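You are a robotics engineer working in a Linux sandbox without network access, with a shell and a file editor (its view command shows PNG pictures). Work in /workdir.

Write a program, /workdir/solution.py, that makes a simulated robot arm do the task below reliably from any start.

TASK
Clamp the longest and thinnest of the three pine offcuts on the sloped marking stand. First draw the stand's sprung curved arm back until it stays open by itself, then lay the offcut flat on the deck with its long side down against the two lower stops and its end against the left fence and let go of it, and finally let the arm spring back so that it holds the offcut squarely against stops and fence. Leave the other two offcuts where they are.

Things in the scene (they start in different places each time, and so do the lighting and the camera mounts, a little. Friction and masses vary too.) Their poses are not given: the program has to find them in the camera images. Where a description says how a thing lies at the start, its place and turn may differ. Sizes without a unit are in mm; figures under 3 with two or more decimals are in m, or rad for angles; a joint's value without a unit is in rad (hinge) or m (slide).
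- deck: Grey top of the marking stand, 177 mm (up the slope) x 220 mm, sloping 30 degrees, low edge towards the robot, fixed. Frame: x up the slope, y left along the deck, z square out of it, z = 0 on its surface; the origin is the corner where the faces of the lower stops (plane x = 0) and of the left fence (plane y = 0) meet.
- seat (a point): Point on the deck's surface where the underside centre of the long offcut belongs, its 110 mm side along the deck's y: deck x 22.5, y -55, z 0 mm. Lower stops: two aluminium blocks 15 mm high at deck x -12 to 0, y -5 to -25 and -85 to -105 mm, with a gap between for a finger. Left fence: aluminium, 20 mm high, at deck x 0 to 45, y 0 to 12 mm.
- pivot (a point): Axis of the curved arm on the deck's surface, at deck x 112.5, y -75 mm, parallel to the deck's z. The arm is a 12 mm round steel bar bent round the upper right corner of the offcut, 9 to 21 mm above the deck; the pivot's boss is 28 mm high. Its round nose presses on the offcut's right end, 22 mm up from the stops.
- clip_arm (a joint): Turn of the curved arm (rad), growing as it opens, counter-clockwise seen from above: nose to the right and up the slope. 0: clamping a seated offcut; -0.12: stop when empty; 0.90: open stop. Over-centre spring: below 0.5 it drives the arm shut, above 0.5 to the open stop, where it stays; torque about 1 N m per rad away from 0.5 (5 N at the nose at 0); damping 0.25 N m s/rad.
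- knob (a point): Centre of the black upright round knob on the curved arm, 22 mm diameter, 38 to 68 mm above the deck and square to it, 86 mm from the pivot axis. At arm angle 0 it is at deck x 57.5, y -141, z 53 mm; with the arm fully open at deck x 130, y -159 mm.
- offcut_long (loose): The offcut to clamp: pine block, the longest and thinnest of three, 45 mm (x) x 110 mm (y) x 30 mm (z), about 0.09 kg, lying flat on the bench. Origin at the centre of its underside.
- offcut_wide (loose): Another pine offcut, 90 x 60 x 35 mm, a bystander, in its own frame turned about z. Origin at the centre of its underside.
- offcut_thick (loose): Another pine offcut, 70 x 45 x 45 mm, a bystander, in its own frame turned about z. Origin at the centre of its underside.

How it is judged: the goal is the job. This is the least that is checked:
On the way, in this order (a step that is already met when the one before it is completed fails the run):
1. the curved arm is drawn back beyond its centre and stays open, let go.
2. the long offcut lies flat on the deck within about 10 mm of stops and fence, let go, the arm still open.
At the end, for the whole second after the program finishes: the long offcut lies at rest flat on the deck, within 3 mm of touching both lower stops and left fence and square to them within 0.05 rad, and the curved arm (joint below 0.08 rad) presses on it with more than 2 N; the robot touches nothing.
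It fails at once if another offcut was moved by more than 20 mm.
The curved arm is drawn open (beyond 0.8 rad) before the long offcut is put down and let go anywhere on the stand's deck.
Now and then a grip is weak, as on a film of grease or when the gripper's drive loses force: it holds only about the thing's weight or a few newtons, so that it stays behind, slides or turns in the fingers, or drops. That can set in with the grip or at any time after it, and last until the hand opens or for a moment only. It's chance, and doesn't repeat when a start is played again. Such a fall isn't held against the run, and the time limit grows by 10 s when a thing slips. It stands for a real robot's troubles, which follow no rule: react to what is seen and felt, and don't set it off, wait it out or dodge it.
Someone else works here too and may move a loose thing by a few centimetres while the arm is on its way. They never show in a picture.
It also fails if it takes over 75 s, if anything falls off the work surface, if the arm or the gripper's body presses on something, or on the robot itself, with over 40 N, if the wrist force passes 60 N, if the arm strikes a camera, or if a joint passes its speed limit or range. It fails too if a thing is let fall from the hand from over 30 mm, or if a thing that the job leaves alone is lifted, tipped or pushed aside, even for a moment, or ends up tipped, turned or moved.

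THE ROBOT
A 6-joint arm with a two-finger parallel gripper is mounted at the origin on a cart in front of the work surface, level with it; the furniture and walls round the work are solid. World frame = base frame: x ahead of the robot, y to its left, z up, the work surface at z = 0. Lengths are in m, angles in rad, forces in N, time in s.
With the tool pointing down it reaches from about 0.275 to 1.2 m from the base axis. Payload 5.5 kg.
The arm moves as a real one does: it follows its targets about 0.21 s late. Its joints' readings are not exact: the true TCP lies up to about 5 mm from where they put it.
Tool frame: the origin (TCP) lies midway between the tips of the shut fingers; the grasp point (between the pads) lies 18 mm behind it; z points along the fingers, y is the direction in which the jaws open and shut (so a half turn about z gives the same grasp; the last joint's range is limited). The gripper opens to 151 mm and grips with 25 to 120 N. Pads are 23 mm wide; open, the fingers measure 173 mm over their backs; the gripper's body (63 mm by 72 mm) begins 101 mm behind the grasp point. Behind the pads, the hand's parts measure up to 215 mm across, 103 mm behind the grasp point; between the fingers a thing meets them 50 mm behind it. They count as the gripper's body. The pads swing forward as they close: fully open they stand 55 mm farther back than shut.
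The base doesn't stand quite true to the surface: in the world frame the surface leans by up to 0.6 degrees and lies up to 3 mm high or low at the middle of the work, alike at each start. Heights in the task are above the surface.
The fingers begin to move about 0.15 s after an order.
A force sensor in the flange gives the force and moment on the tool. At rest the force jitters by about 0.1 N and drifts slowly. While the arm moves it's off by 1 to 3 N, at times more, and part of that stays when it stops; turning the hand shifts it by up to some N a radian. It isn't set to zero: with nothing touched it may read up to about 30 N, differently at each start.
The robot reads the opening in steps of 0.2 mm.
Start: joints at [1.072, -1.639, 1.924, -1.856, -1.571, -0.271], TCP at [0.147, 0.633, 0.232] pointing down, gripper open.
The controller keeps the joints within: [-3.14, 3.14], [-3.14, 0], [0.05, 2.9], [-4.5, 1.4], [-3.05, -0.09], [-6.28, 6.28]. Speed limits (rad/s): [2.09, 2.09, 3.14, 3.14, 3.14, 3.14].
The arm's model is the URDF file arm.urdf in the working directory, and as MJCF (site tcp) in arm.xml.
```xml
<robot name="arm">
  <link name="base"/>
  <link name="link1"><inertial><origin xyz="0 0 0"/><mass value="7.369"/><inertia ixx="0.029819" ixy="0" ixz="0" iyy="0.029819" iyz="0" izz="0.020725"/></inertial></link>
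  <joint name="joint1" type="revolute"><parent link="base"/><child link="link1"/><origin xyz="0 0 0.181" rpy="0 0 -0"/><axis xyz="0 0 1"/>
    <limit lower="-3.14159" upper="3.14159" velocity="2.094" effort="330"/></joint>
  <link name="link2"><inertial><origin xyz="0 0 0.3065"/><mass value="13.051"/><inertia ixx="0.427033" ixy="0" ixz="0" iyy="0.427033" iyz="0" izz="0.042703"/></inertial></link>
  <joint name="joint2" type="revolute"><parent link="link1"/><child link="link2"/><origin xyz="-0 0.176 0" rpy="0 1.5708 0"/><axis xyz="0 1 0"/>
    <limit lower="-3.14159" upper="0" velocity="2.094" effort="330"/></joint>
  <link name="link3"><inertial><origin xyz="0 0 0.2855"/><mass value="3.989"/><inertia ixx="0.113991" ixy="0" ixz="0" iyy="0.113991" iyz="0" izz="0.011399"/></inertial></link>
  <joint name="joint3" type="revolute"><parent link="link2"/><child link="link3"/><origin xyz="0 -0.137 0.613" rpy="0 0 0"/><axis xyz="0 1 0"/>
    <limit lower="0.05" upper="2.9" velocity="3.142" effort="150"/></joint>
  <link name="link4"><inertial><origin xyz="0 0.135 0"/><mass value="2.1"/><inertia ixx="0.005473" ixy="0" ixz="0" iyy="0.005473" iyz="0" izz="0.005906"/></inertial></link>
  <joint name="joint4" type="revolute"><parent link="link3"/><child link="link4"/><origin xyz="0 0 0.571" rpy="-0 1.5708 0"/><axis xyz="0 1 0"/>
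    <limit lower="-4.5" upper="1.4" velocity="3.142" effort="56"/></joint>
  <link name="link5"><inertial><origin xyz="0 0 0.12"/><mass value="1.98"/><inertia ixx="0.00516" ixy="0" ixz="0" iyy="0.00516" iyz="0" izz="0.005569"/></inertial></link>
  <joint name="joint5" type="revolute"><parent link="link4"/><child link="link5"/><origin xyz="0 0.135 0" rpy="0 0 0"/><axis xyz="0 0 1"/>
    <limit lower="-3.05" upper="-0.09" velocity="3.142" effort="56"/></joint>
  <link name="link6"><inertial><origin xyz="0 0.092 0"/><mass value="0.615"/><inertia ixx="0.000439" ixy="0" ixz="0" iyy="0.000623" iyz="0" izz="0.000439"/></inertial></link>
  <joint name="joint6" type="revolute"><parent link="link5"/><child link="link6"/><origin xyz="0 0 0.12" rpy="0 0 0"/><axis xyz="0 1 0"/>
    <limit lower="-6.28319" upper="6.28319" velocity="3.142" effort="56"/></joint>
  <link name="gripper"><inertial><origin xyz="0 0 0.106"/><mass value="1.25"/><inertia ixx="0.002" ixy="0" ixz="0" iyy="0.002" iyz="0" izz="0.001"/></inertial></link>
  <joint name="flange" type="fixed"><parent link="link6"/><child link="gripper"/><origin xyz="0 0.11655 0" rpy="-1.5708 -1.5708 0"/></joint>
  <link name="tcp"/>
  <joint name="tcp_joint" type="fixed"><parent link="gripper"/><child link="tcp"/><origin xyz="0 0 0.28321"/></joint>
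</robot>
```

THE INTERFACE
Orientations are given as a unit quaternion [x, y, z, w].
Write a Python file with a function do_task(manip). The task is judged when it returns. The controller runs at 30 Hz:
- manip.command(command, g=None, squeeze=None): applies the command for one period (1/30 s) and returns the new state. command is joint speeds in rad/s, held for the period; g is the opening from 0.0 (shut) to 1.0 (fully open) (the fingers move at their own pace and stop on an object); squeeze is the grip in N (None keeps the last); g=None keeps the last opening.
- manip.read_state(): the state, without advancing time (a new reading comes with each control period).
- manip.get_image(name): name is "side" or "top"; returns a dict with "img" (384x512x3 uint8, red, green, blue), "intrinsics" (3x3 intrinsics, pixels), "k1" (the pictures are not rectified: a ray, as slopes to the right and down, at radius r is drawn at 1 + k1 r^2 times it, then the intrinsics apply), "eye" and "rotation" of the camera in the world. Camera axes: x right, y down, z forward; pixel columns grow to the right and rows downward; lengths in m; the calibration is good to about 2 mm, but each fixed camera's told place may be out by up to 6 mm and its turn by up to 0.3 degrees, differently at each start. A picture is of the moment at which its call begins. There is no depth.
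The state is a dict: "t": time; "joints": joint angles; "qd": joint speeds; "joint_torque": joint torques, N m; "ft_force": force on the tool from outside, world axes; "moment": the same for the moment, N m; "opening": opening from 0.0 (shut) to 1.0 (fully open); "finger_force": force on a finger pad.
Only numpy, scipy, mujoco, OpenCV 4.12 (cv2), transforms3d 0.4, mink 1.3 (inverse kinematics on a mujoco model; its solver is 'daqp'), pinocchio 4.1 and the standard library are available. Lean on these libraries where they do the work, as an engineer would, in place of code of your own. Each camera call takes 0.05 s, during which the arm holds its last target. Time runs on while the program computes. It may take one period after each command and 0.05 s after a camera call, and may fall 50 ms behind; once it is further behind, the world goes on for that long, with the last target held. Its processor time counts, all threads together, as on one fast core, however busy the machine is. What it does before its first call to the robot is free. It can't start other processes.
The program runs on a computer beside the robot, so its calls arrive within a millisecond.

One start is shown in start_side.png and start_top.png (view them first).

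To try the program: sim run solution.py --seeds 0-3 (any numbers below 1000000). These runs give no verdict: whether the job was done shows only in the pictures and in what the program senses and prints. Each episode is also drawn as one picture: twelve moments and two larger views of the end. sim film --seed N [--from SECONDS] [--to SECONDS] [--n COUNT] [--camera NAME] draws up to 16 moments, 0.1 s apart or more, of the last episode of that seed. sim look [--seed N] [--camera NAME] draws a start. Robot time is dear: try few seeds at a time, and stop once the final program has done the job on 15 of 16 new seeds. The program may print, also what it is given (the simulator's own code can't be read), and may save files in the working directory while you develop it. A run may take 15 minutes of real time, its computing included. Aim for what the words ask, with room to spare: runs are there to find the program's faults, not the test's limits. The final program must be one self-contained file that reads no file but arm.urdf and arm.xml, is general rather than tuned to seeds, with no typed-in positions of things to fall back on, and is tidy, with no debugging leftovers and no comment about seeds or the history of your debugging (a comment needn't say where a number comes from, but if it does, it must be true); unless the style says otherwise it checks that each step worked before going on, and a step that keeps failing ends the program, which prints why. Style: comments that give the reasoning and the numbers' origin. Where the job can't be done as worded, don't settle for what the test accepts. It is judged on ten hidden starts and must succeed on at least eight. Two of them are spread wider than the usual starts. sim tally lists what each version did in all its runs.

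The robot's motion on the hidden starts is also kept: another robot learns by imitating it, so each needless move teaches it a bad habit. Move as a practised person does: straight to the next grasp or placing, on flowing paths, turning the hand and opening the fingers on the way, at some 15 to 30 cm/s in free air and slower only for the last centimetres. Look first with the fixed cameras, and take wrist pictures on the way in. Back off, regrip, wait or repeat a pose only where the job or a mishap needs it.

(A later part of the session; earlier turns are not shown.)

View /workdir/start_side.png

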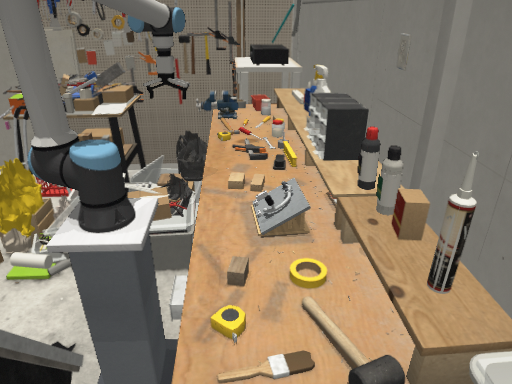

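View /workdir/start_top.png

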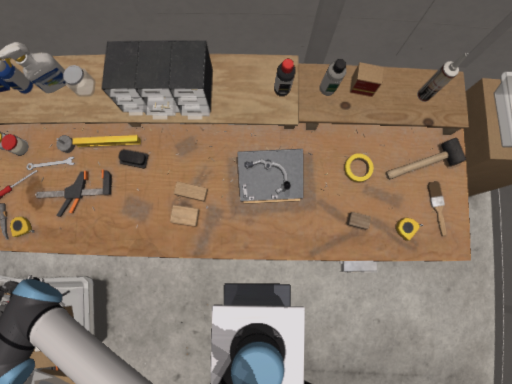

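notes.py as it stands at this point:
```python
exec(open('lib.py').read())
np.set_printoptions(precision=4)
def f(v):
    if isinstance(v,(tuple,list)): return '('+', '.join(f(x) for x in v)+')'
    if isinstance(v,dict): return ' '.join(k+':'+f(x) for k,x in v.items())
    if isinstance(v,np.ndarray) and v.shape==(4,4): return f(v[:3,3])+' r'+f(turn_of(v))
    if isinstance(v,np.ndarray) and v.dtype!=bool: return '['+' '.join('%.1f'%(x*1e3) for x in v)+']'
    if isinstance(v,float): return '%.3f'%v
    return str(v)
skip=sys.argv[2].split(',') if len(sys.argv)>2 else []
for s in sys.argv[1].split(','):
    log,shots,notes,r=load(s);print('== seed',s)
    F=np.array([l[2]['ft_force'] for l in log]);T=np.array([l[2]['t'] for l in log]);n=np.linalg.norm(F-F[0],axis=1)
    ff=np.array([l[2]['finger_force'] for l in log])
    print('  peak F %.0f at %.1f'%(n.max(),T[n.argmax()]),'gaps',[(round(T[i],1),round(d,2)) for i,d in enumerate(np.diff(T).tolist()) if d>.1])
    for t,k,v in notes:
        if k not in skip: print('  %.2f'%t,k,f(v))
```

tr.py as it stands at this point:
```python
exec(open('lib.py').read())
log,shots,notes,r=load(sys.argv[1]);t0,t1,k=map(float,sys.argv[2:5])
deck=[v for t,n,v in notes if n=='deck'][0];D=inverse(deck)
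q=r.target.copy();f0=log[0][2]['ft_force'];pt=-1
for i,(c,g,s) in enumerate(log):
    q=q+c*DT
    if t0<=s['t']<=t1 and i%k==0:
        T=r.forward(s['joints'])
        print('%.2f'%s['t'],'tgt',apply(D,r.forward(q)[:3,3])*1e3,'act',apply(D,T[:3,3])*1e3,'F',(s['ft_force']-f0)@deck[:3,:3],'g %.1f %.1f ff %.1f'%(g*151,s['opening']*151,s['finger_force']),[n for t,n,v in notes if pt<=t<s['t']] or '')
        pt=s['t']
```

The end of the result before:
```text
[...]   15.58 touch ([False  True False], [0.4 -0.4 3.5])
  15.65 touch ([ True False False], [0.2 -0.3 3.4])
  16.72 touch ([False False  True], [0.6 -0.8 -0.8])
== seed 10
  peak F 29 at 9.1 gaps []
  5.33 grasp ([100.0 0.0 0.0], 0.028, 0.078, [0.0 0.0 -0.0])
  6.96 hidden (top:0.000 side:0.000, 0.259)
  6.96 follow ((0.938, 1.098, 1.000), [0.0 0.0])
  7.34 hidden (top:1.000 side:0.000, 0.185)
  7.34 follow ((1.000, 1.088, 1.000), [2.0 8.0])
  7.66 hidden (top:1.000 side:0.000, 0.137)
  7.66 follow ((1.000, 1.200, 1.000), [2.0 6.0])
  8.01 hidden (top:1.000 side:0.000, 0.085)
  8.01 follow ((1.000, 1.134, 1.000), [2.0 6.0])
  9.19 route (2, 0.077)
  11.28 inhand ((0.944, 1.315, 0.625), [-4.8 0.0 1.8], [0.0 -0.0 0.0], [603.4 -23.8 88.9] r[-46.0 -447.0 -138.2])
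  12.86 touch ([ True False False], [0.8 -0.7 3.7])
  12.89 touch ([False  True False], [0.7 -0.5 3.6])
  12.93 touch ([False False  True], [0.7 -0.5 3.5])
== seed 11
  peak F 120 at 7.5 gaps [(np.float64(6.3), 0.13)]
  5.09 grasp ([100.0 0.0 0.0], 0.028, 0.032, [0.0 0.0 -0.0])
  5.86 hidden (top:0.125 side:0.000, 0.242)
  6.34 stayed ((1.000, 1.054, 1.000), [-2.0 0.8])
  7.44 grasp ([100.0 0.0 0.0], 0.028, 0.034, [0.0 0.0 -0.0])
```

```bash
cd /workdir; python3 notes.py 4,11 pine,sh,others,seated,long,grasp,hidden,stayed | head -30; cat > aa.py <<'E'
exec(open('lib.py').read())
ims=[]
for s,idx in((4,(2,3,4)),(11,(2,3,4))):
    log,shots,notes,r=load(s);N={n:v for t,n,v in notes}
    for i in idx:
        n,st,d=shots[i];r.state=st;v=View(d,r.capsules(),N['sh'][n],N['deck'])
        im=cv2.resize(d['img'][...,::-1],None,fx=6,fy=6,interpolation=cv2.INTER_CUBIC)
        P=apply(N['deck'],np.array([knob_at(a)+.054*Z for a in np.arange(-.32,1.1,.04)]));h=v.hidden(P)
        for p,hh in zip(v.pixels(P)*6+2.5,h): cv2.circle(im,np.int32(p),1,(0,0,255) if hh else (0,255,0))
        print(s,n,arm_angle([v],N['deck']),v.colours(v.pixels(P)[None]).mean(2)[0].astype(int))
        c=np.int32(v.pixels(P[15])*6);ims.append(im[c[1]-250:c[1]+250,c[0]-250:c[0]+250])
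cv2.imwrite('z.png',np.vstack([np.hstack(ims[i:i+3]) for i in range(0,len(ims),3)]))
E
python3 aa.py; python3 tr.py 5 11.6 12.5 1 | cut -c1-100;python3 tr.py 10 12.6 13.3 1| cut -c1-100; python3 tr.py 11 7.1 7.6 1| cut -c1-100
```

View /workdir/z.png

```text
== seed 4
  peak F 18 at 28.6 gaps [(np.float64(7.1), 0.13), (np.float64(11.9), 0.13), (np.float64(16.7), 0.13), (np.float64(21.5), 0.13), (np.float64(26.3), 0.13)]
  0.00 deck [565.1 56.6 30.0] r[-66.5 -520.8 -248.3]
  6.56 angle -0.100
  7.08 angle -0.130
  11.34 angle -0.100
  11.86 angle -0.130
  16.16 angle -0.100
  16.68 angle -0.130
  20.98 angle -0.100
  21.49 angle -0.130
  25.79 angle -0.100
  26.31 angle -0.130
  30.61 angle -0.100
  31.12 angle -0.130
== seed 11
  peak F 120 at 7.5 gaps [(np.float64(6.3), 0.13)]
  0.00 deck [543.1 -4.7 30.0] r[-73.9 -520.1 -275.7]
  5.86 angle 0.550
  6.34 angle 0.710
4 side -0.09999999999999976 [ 44  44  44  44  45  45  46  47  47  46  57  79 125 158 170 169 168 168 169 170 170 169 169 170 171 172 171 171 170 170 162 153 110 121 141 169]
4 top -0.12999999999999987 [177 121  62  36  34  35  33  38  73 132 167 173 173 171 172 172 171 170 171 173 171 167 168 170 170 168 169 169 168 170 172 172 173 174 173 170]
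4 side -0.09999999999999976 [ 44  44  44  45  45  45  46  46  47  47  56  78 124 157 169 168 167 167 168 169 169 169 169 169 170 171 170 170 169 169 162 152 109 120 141 168]
11 top 0.5500000000000007 [139 138 138 140 139 139 136 136 137 137 137 142 166 203 203 189 183 146  77  33  25  27  31  33  42  54  91 121 132 141 143 142 142 142 140 137]
11 top 0.7100000000000009 [141 138 139 140 141 140 138 138 138 139 138 139 140 138 138 137 139 175 190 180 167 140  85  37  26  27  28  30  27  43  92 126 133 136 137 137]
11 side 0.7600000000000009 [185 204 208 208 213 202 196 157 113 110 109 109 108 110 118 131 146 151 149 151 151 151 149 136  77  60  61  62  62  63  84 118 127 109 112 129]
11.62 tgt [ 30.2 -62.4   7.9] act [ 31.6 -63.7   9.7] F [-2.9  0.  -0.5] g 0.0 44.1 ff 26.4 ['deck',
11.65 tgt [ 29.9 -62.    7.6] act [ 31.4 -63.6   9.4] F [-2.8 -0.2 -0.6] g 0.0 44.1 ff 26.4 
11.68 tgt [ 29.5 -61.7   7.3] act [ 31.2 -63.4   9.1] F [-3.2 -0.8 -0.4] g 0.0 44.1 ff 26.4 
11.72 tgt [ 29.2 -61.4   6.9] act [ 30.9 -63.1   8.8] F [-3.6 -0.8  0.1] g 0.0 44.1 ff 26.4 
11.75 tgt [ 28.9 -61.    6.6] act [ 30.6 -62.8   8.5] F [-4.6 -1.2 -0.4] g 0.0 44.1 ff 26.4 
11.78 tgt [ 28.5 -60.7   6.3] act [ 30.3 -62.6   8.2] F [-4.8 -1.  -0.2] g 0.0 44.1 ff 26.4 
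11.82 tgt [ 28.2 -60.4   5.9] act [ 30.  -62.3   7.9] F [-4.5 -1.2 -0.2] g 0.0 44.1 ff 26.4 
11.85 tgt [ 27.9 -60.    5.6] act [ 29.7 -62.    7.6] F [-4.  -0.9 -0. ] g 0.0 44.1 ff 26.4 
11.88 tgt [ 27.5 -59.7   5.3] act [ 29.4 -61.6   7.2] F [-3.8 -1.2 -0.2] g 0.0 44.1 ff 26.4 
11.92 tgt [ 27.2 -59.4   5.3] act [ 29.1 -61.3   6.9] F [-1.8 -1.6 -0.7] g 0.0 44.1 ff 26.4 
11.95 tgt [ 26.9 -59.    5.3] act [ 29.1 -61.1   6.7] F [-1.  -1.3 -0.9] g 0.0 44.1 ff 26.4 
11.98 tgt [ 26.5 -58.7   5.3] act [ 29.  -61.    6.5] F [-0.3 -5.3  0.9] g 0.0 44.1 ff 26.6 
12.02 tgt [ 29.3 -61.3   5.1] act [ 28.9 -60.9   6.3] F [ 1.  -7.6  1.4] g 0.0 44.1 ff 26.6 ['touch'
12.05 tgt [ 29.3 -61.3   5. ] act [ 28.9 -60.9   6.2] F [ 0.7 -8.   1.7] g 0.0 44.1 ff 26.6 
12.08 tgt [ 29.3 -61.3   6.5] act [ 29.  -60.9   6.1] F [-0.3 -6.6  0.9] g 62.0 44.1 ff 26.6 ['touch
12.12 tgt [ 29.3 -61.3   6.5] act [ 29.1 -61.    6. ] F [-0.  -5.4  0.3] g 62.0 44.1 ff 26.6 
12.15 tgt [ 29.3 -61.3   6.5] act [ 29.1 -61.    6. ] F [-0.9 -4.2  0.6] g 62.0 44.1 ff 26.5 
12.18 tgt [ 29.3 -61.3   6.5] act [ 29.1 -61.1   6. ] F [-1.2 -3.3 -0.6] g 62.0 44.1 ff 26.4 
12.22 tgt [ 29.3 -61.3   6.5] act [ 29.1 -61.1   6.1] F [-2.4 -0.4 -0.2] g 62.0 45.7 ff 0.0 
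12.25 tgt [ 29.3 -61.3   6.5] act [ 29.1 -61.    6.1] F [-3.  -0.5 -0.2] g 62.0 50.6 ff 0.0 
12.28 tgt [ 29.3 -61.3   6.6] act [ 29.  -61.    6.2] F [-3.2 -1.  -0.2] g 62.0 55.9 ff 0.0 
12.32 tgt [ 29.3 -61.3   6.9] act [ 29.1 -61.1   6.2] F [-3.6 -0.7  0.1] g 62.0 60.8 ff 0.0 
12.35 tgt [ 29.3 -61.3   7.8] act [ 29.1 -61.1   6.3] F [-3.7 -0.6 -0.3] g 62.0 61.8 ff 0.0 
12.38 tgt [ 29.3 -61.3   9.4] act [ 29.1 -61.1   6.4] F [-2.9 -1.  -0.1] g 62.0 62.0 ff 0.0 
12.42 tgt [ 29.4 -61.3  11.9] act [ 29.2 -61.2   6.7] F [-2.9 -0.7 -0.4] g 62.0 62.0 ff 0.0 
12.45 tgt [ 29.4 -61.4  15.3] act [ 29.2 -61.2   7.1] F [-3.2 -1.1 -1.4] g 62.0 62.0 ff 0.0 
12.48 tgt [ 29.5 -61.4  19.4] act [ 29.2 -61.2   7.9] F [-3.3 -0.1 -1.3] g 62.0 62.0 ff 0.0 
12.62 tgt [ 28.3 -56.    9.2] act [ 30.  -57.8  11.1] F [ 0.2 -0.7 -1.9] g 0.0 44.3 ff 26.2 ['deck',
12.66 tgt [ 28.  -55.7   8.9] act [ 29.8 -57.5  10.8] F [ 0.  -0.7 -2.2] g 0.0 44.3 ff 26.2 
12.69 tgt [ 27.6 -55.3   8.5] act [ 29.5 -57.2  10.5] F [ 0.3 -0.3 -2.8] g 0.0 44.3 ff 26.2 
12.72 tgt [ 27.3 -55.    8.2] act [ 29.1 -56.9  10.1] F [ 0.3 -0.5 -2. ] g 0.0 44.3 ff 26.2 
12.76 tgt [ 27.  -54.7   7.9] act [ 28.8 -56.6   9.8] F [ 0.7 -0.5 -1.2] g 0.0 44.3 ff 26.2 
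12.79 tgt [ 26.6 -54.3   7.9] act [ 28.5 -56.3   9.5] F [ 0.8 -0.3 -2.1] g 0.0 44.3 ff 26.2 
12.82 tgt [ 26.3 -54.    7.9] act [ 28.2 -56.    9.2] F [ 0.7 -0.3 -1.8] g 0.0 44.3 ff 26.2 
12.86 tgt [ 26.  -53.7   7.9] act [ 28.1 -55.7   8.9] F [ 3.3 -1.5 -1.4] g 0.0 44.3 ff 26.2 
12.89 tgt [ 28.4 -53.3   7.9] act [ 28.  -55.5   8.8] F [ 3.6 -5.2 -0.1] g 0.0 44.3 ff 26.3 ['touch'
12.93 tgt [ 28.4 -55.8   7.7] act [ 28.  -55.5   8.7] F [ 3.6 -8.   0.7] g 0.0 44.3 ff 26.4 ['touch'
12.96 tgt [ 28.4 -55.8   9. ] act [ 28.  -55.4   8.6] F [ 2.6 -8.4  0.6] g 62.0 44.3 ff 26.4 ['touch
12.99 tgt [ 28.4 -55.8   9. ] act [ 28.1 -55.5   8.4] F [ 2.  -7.4  0.2] g 62.0 44.3 ff 26.3 
13.03 tgt [ 28.4 -55.8   9. ] act [ 28.1 -55.5   8.4] F [ 1.4 -6.  -0.5] g 62.0 44.3 ff 26.3 
13.06 tgt [ 28.4 -55.8   9. ] act [ 28.1 -55.6   8.5] F [ 1.4 -4.2 -1.5] g 62.0 44.3 ff 26.2 
13.09 tgt [ 28.4 -55.8   9. ] act [ 28.1 -55.6   8.5] F [ 0.7 -0.2 -0.8] g 62.0 45.7 ff 0.0 
13.12 tgt [ 28.4 -55.8   9. ] act [ 28.1 -55.5   8.6] F [ 0.8 -0.3 -0.4] g 62.0 50.6 ff 0.0 
13.16 tgt [ 28.4 -55.8   9. ] act [ 28.1 -55.5   8.7] F [ 0.7 -0.4 -0.4] g 62.0 55.9 ff 0.0 
13.19 tgt [ 28.4 -55.8   9.4] act [ 28.2 -55.5   8.7] F [ 0.7 -0.3 -0.4] g 62.0 60.8 ff 0.0 
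13.22 tgt [ 28.4 -55.8  10.2] act [ 28.2 -55.6   8.8] F [ 0.7 -0.5 -0.5] g 62.0 61.8 ff 0.0 
13.26 tgt [ 28.4 -55.8  11.8] act [ 28.2 -55.7   8.9] F [ 0.7 -0.2 -1.1] g 62.0 62.0 ff 0.0 
13.29 tgt [ 28.4 -55.8  14.3] act [ 28.2 -55.7   9.1] F [ 0.4 -0.4 -1.1] g 62.0 62.0 ff 0.0 
7.11 tgt [ 113.9 -161.2   82.8] act [ 112.7 -180.7  101.9] F [-3.5 -0.   2.5] g 62.0 63.4 ff 0.0 ['d
7.14 tgt [ 113.9 -161.    79.1] act [ 112.9 -176.6   98.9] F [-2.2  0.4  2.2] g 62.0 62.8 ff 0.0 
7.17 tgt [ 113.9 -161.    75.5] act [ 113.2 -173.1   95.7] F [-3.9 -0.1  2.8] g 62.0 62.4 ff 0.0 
7.21 tgt [ 113.9 -161.    71.9] act [ 113.3 -170.4   92.5] F [-3.1 -0.2  1.3] g 62.0 62.2 ff 0.0 
7.24 tgt [ 113.9 -161.    68.3] act [ 113.5 -168.2   89.1] F [-2.3  0.9  0.9] g 62.0 62.0 ff 0.0 
7.28 tgt [ 113.9 -161.    64.7] act [ 113.6 -166.5   85.7] F [-2.5  0.8  1.5] g 62.0 62.0 ff 0.0 
7.31 tgt [ 113.9 -161.    61.1] act [ 113.7 -165.2   82.3] F [-2.9 -0.6  1.5] g 62.0 62.0 ff 0.0 
7.34 tgt [ 113.9 -161.    57.6] act [ 113.9 -164.2   78.9] F [-2.8  0.1  0.1] g 61.7 62.0 ff 0.0 
7.38 tgt [ 114.1 -160.9   54.3] act [ 113.9 -163.5   75.4] F [-2.9 -0.4  0.3] g 60.6 62.0 ff 0.0 
7.41 tgt [ 114.5 -160.9   51.3] act [ 113.9 -162.9   71.9] F [-3.  -1.3  1. ] g 58.0 62.0 ff 0.0 
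7.44 tgt [ 115.2 -160.9   48.9] act [ 114.  -162.4   68.4] F [-2.9 -1.2  1.6] g 54.3 62.0 ff 0.0 
7.47 tgt [ 116.3 -160.8   47.2] act [ 114.1 -162.1   65. ] F [-2.7 -0.7  0.8] g 50.2 61.8 ff 0.0 ['s
7.51 tgt [ 117.8 -160.7   46.3] act [ 114.3 -161.8   61.8] F [-5.7 -2.2 24.8] g 46.8 61.0 ff 14.7 
7.54 tgt [ 119.3 -160.6   46.5] act [ 116.2 -162.3   59.7] F [-27.9   0.1 116.9] g 44.8 59.4 ff 58.1
```

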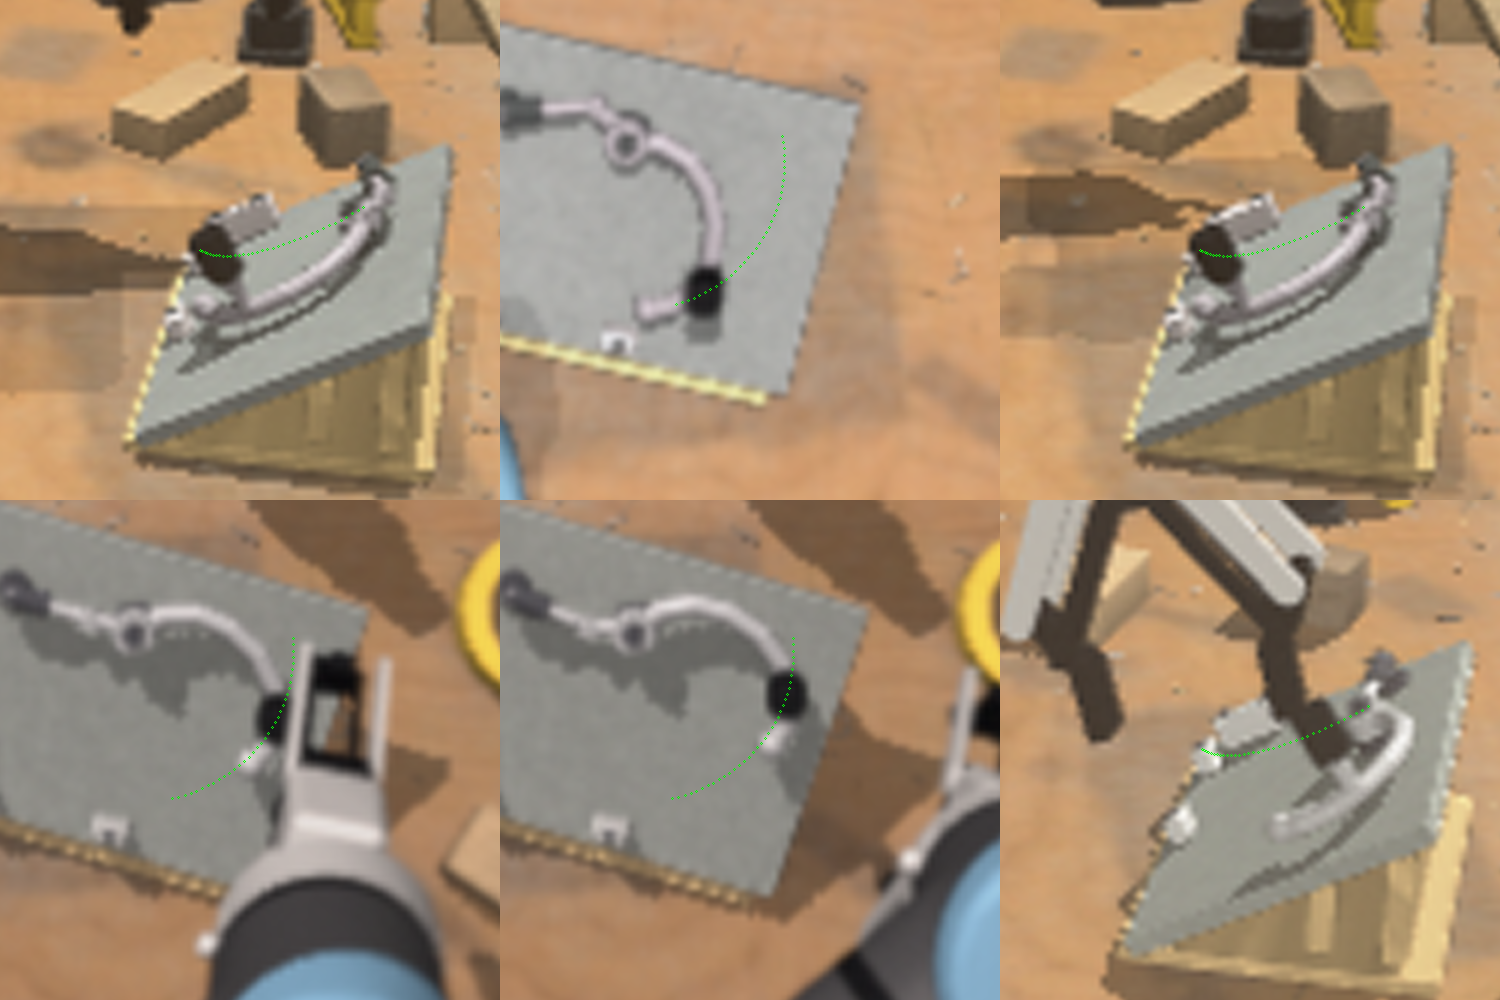

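```bash
cd /workdir; for s in 4 11; do python3 tr.py $s 3.9 5.7 2 | cut -c1-100; echo; done; python3 tr.py 10 4.4 5.9 2 | cut -c1-100;  python3 notes.py 4,11,10,5 pine,others,seated,long,grasp,hidden,stayed,follow,angle | grep -E "seed|sh"
```

```text
3.96 tgt [  50.1 -134.    61.4] act [  48.7 -131.3   85. ] F [-3.2  2.3 -1.7] g 62.0 62.0 ff 0.0 ['d
4.03 tgt [  50.2 -134.1   54.4] act [  49.4 -132.5   77.1] F [-3.   2.9 -2. ] g 61.8 62.0 ff 0.0 
4.09 tgt [  51.1 -135.    48.9] act [  49.9 -133.3   69.5] F [-2.7  3.  -2. ] g 60.6 62.0 ff 0.0 
4.16 tgt [  53.3 -137.1   45.9] act [  50.3 -133.9   62.4] F [-3.3  1.8 -1.5] g 57.8 61.8 ff 0.0 
4.22 tgt [  56.8 -140.1   45. ] act [  51.  -134.7   56.4] F [-1.5  3.8 -2.6] g 53.5 60.8 ff 0.0 
4.29 tgt [  60.8 -143.3   45. ] act [  52.4 -136.2   52. ] F [-3.7  2.9 -3.9] g 48.7 58.3 ff 0.0 
4.36 tgt [  65.  -146.3   45. ] act [  54.7 -138.2   49. ] F [-3.2  3.5 -2.3] g 43.9 54.5 ff 0.0 
4.42 tgt [  69.4 -149.1   45. ] act [  57.8 -140.7   47.3] F [-1.9  3.2 -1.8] g 39.1 49.8 ff 0.0 
4.49 tgt [  74.  -151.5   45. ] act [  61.4 -143.4   46.3] F [-3.2  2.9 -2.8] g 35.3 44.9 ff 0.0 
4.56 tgt [  78.7 -153.7   45. ] act [  64.9 -145.8   45.5] F [-14.2   8.    7.3] g 32.9 40.5 ff 5.3 
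4.62 tgt [  83.5 -155.6   45. ] act [  68.2 -148.2   44.9] F [-14.8   3.5   6.8] g 32.1 36.2 ff 5.6 
4.69 tgt [  88.5 -157.3   45. ] act [  72.3 -150.7   44.6] F [-14.5   0.2   5.6] g 32.0 33.5 ff 5.4 
4.76 tgt [  93.5 -158.6   45. ] act [  76.8 -153.    44.5] F [-13.7  -2.5   4.4] g 32.0 32.3 ff 5.2 
4.83 tgt [  98.6 -159.6   45. ] act [  81.5 -155.1   44.4] F [-13.2  -2.9   2.4] g 32.1 32.1 ff 5.0 
4.89 tgt [ 103.8 -160.3   45. ] act [  86.4 -156.7   44.3] F [-12.9  -2.9  -0.9] g 32.6 32.1 ff 4.7 
4.96 tgt [ 108.9 -160.6   45. ] act [  91.5 -158.1   44.3] F [-12.6  -5.   -1.6] g 34.5 32.1 ff 4.2 
5.03 tgt [ 114.1 -160.7   45.1] act [  96.7 -159.2   44.4] F [-10.2  -2.8  -3.7] g 38.5 32.5 ff 3.5 
5.09 tgt [ 118.7 -160.6   46.3] act [ 102.1 -159.8   44.5] F [-7.7  0.7 -4.8] g 43.9 34.1 ff 2.5 
5.16 tgt [ 121.8 -160.4   50.3] act [ 107.5 -160.1   44.9] F [-3.7  1.5 -4.6] g 48.7 37.6 ff 1.3 
5.22 tgt [ 123.1 -160.3   57.8] act [ 112.5 -160.2   46.2] F [-1.3  0.6 -4.1] g 51.9 42.5 ff 0.6 
5.29 tgt [ 123.4 -160.3   67.4] act [ 116.4 -160.3   49.1] F [-0.8  0.7 -2.4] g 53.8 47.6 ff 0.3 
5.36 tgt [ 123.3 -160.2   77.3] act [ 119.2 -160.4   54. ] F [-2.7  0.9 -3. ] g 55.6 51.4 ff 0.4 
5.42 tgt [ 123.1 -159.5   87.3] act [ 120.9 -160.4   60.9] F [-1.6  0.  -2.4] g 57.3 53.5 ff 0.2 
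5.49 tgt [ 122.3 -156.8   97. ] act [ 122.1 -160.2   69. ] F [-0.3 -0.1 -2.9] g 59.2 55.3 ff 0.0 
5.56 tgt [ 120.3 -150.5  105.4] act [ 122.6 -159.6   77.9] F [-0.9  0.5 -2.3] g 61.3 56.9 ff 0.0 
5.62 tgt [ 116.9 -139.7  111.1] act [ 122.4 -157.3   86.9] F [-0.8 -0.7 -1.6] g 63.3 58.9 ff 0.0 
5.69 tgt [ 112.2 -125.1  113.9] act [ 121.2 -152.7   95.2] F [ 0.6 -1.7 -1. ] g 65.2 61.0 ff 0.0 

3.96 tgt [  50.1 -134.    72.3] act [  46.5 -127.6   97.5] F [-3.1  0.7  1.3] g 62.0 62.0 ff 0.0 ['d
4.03 tgt [  50.1 -134.    65. ] act [  48.2 -130.5   89. ] F [-3.5  0.1  1.4] g 62.0 62.0 ff 0.0 
4.09 tgt [  50.1 -134.    57.8] act [  49.2 -132.2   80.9] F [-3.6 -1.1  1. ] g 62.0 62.0 ff 0.0 
4.16 tgt [  50.5 -134.4   51.4] act [  49.7 -133.1   73.2] F [-3.9 -1.  -0.2] g 61.4 62.0 ff 0.0 
4.22 tgt [  52.  -135.9   47.1] act [  50.1 -133.7   65.8] F [-4.2  0.6  1.6] g 59.4 62.0 ff 0.0 
4.29 tgt [  54.9 -138.5   45.3] act [  50.6 -134.3   59.2] F [-5.6  0.4 -0.5] g 55.8 61.6 ff 0.0 
4.36 tgt [  58.7 -141.7   45. ] act [  51.6 -135.4   54. ] F [-3.2  0.7 -0.9] g 51.1 59.8 ff 0.0 
4.42 tgt [  62.9 -144.8   45. ] act [  53.4 -137.1   50.3] F [-3.9  0.5 -0.2] g 46.3 56.7 ff 0.0 
4.49 tgt [  67.2 -147.7   45. ] act [  56.2 -139.5   48.1] F [-4.   0.3  0.2] g 41.5 52.2 ff 0.0 
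4.56 tgt [  71.7 -150.3   45. ] act [  59.5 -142.    46.7] F [-4.9 -1.   0.5] g 37.0 47.4 ff 0.0 
4.62 tgt [  76.3 -152.7   45. ] act [  63.4 -144.7   46. ] F [-10.3   4.2  12.1] g 33.9 42.7 ff 5.2 
4.69 tgt [  81.1 -154.7   45. ] act [  66.4 -147.    45.2] F [-16.3   1.4  10.9] g 32.4 38.2 ff 5.6 
4.76 tgt [  86.  -156.5   45. ] act [  70.3 -149.5   44.8] F [-17.7   0.1   9.9] g 32.0 34.6 ff 5.6 
4.83 tgt [  91. -158.   45.] act [  74.6 -151.9   44.6] F [-17.1  -2.8   8. ] g 32.0 32.7 ff 5.4 
4.89 tgt [  96.1 -159.1   45. ] act [  79.2 -154.1   44.5] F [-16.2  -5.2   5.3] g 32.0 32.1 ff 5.1 
4.96 tgt [ 101.2 -160.    45. ] act [  84.1 -156.    44.4] F [-14.6  -7.    1.5] g 32.2 32.1 ff 4.8 
5.03 tgt [ 106.3 -160.5   45. ] act [  89.  -157.5   44.4] F [-13.7  -7.3   0.5] g 33.3 32.1 ff 4.4 
5.09 tgt [ 111.5 -160.7   45. ] act [  94.2 -158.7   44.5] F [-13.7  -6.8   1. ] g 36.3 32.1 ff 3.8 
5.16 tgt [ 116.5 -160.7   45.4] act [  99.6 -159.5   44.5] F [-9.1 -3.7 -1.9] g 41.1 33.1 ff 3.0 ['s
5.22 tgt [ 120.5 -160.5   47.8] act [ 104.9 -160.    44.7] F [-6.3  0.3 -3.2] g 46.5 35.6 ff 1.7 
5.29 tgt [ 122.7 -160.4   53.7] act [ 110.1 -160.1   45.4] F [-3.2 -0.7 -0.6] g 50.5 39.8 ff 0.7 
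5.36 tgt [ 123.3 -160.3   62.5] act [ 114.7 -160.3   47.4] F [-2.4 -0.7 -0.3] g 52.9 45.1 ff 0.1 
5.42 tgt [ 123.4 -160.4   72.3] act [ 118.  -160.4   51.3] F [-1.6 -0.7  0.2] g 54.7 49.8 ff 0.2 
5.49 tgt [ 123.3 -160.7   82.3] act [ 120.2 -160.4   57.3] F [-2.  -0.5 -0.6] g 56.5 52.6 ff 0.1 
5.56 tgt [ 122.9 -162.4   92. ] act [ 121.6 -160.6   64.8] F [-2.  -0.2  0.5] g 58.6 54.5 ff 0.0 
5.62 tgt [ 121.6 -167.4  100.3] act [ 122.4 -161.1   73.4] F [-2.2 -0.1  1.2] g 61.3 56.1 ff 0.0 
5.69 tgt [ 119.2 -177.1  105.1] act [ 122.5 -162.7   82.1] F [-2.8 -1.  -0.2] g 64.5 58.1 ff 0.0 

4.42 tgt [  51.1 -135.    49. ] act [  49.8 -133.3   69.6] F [ 0.8  0.2 -1.6] g 60.6 62.0 ff 0.0 ['d
4.49 tgt [  53.3 -137.1   45.9] act [  50.2 -133.9   62.5] F [ 0.5  1.4 -1.9] g 57.8 61.8 ff 0.0 
4.56 tgt [  56.8 -140.1   45.1] act [  50.9 -134.7   56.5] F [ 1.   0.9 -1.4] g 53.5 60.8 ff 0.0 
4.62 tgt [  60.8 -143.3   45. ] act [  52.3 -136.2   52. ] F [ 0.9  1.6 -2.3] g 48.7 58.3 ff 0.0 
4.69 tgt [  65.  -146.3   45. ] act [  54.7 -138.3   49.1] F [-0.2  0.5 -2. ] g 43.9 54.5 ff 0.0 
4.76 tgt [  69.4 -149.1   45. ] act [  57.8 -140.7   47.3] F [-0.1  2.1 -1.7] g 39.1 49.8 ff 0.0 
4.83 tgt [  74.  -151.6   45. ] act [  61.4 -143.4   46.3] F [ 1.8  1.5 -1.3] g 35.3 44.9 ff 0.0 
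4.89 tgt [  78.7 -153.7   45. ] act [  65.1 -145.9   45.6] F [-12.    5.    9.7] g 32.9 40.5 ff 5.5 
4.96 tgt [  83.5 -155.7   45. ] act [  68.3 -148.3   45. ] F [-12.7   1.8   8.9] g 32.1 36.2 ff 5.9 
5.03 tgt [  88.5 -157.3   45. ] act [  72.3 -150.8   44.6] F [-14.4  -3.2   8.3] g 32.0 33.5 ff 5.8 
5.09 tgt [  93.5 -158.6   45. ] act [  76.7 -153.1   44.5] F [-14.1  -4.1   4.1] g 32.0 32.3 ff 5.6 
5.16 tgt [  98.6 -159.6   45. ] act [  81.4 -155.2   44.4] F [-14.7  -6.4   2.5] g 32.1 32.1 ff 5.3 
5.22 tgt [ 103.8 -160.3   45. ] act [  86.3 -156.9   44.4] F [-12.2  -7.2  -0.3] g 32.6 32.1 ff 4.9 
5.29 tgt [ 108.9 -160.6   45. ] act [  91.5 -158.2   44.4] F [-10.2  -6.9  -2.6] g 34.5 32.1 ff 4.3 
5.36 tgt [ 114.1 -160.7   45.1] act [  96.8 -159.2   44.4] F [-8.2 -5.7 -4.3] g 38.5 32.5 ff 3.5 ['s
5.42 tgt [ 118.7 -160.6   46.3] act [ 102.2 -159.9   44.5] F [-5.4 -2.9 -6.7] g 43.9 34.1 ff 2.5 
5.49 tgt [ 121.8 -160.4   50.3] act [ 107.6 -160.1   44.9] F [-2.5  1.  -4.5] g 48.7 37.6 ff 1.2 
5.56 tgt [ 123.1 -160.3   57.9] act [ 112.6 -160.2   46.2] F [-1.2 -0.6 -2.3] g 51.9 42.5 ff 0.4 
5.62 tgt [ 123.3 -160.3   67.4] act [ 116.5 -160.3   49.1] F [-0.9 -0.3 -2.1] g 53.8 47.6 ff 0.1 
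5.69 tgt [ 123.3 -160.2   77.4] act [ 119.2 -160.4   54.1] F [ 0.3 -0.6 -2. ] g 55.6 51.4 ff 0.0 
5.76 tgt [ 123.2 -159.4   87.4] act [ 121.  -160.4   61. ] F [-0.9 -1.  -2.4] g 57.4 53.5 ff 0.0 
5.83 tgt [ 122.6 -156.6   97.1] act [ 122.1 -160.3   69.2] F [-0.  -2.3 -2.4] g 59.3 55.3 ff 0.0 
5.89 tgt [ 121.2 -149.8  105.2] act [ 122.6 -159.5   78.1] F [ 0.3 -0.2 -2.1] g 61.3 57.1 ff 0.0 
== seed 4
  0.00 sh top:[1.5 -1.0 0.0] side:[-1.5 4.0 0.0]
== seed 11
  0.00 sh top:[4.5 1.8 0.0] side:[-4.5 -7.4 0.0]
== seed 10
  0.00 sh top:[-0.4 1.5 0.0] side:[0.4 -6.1 0.0]
== seed 5
  0.00 sh top:[-0.9 1.0 0.0] side:[0.9 -4.0 0.0]
```

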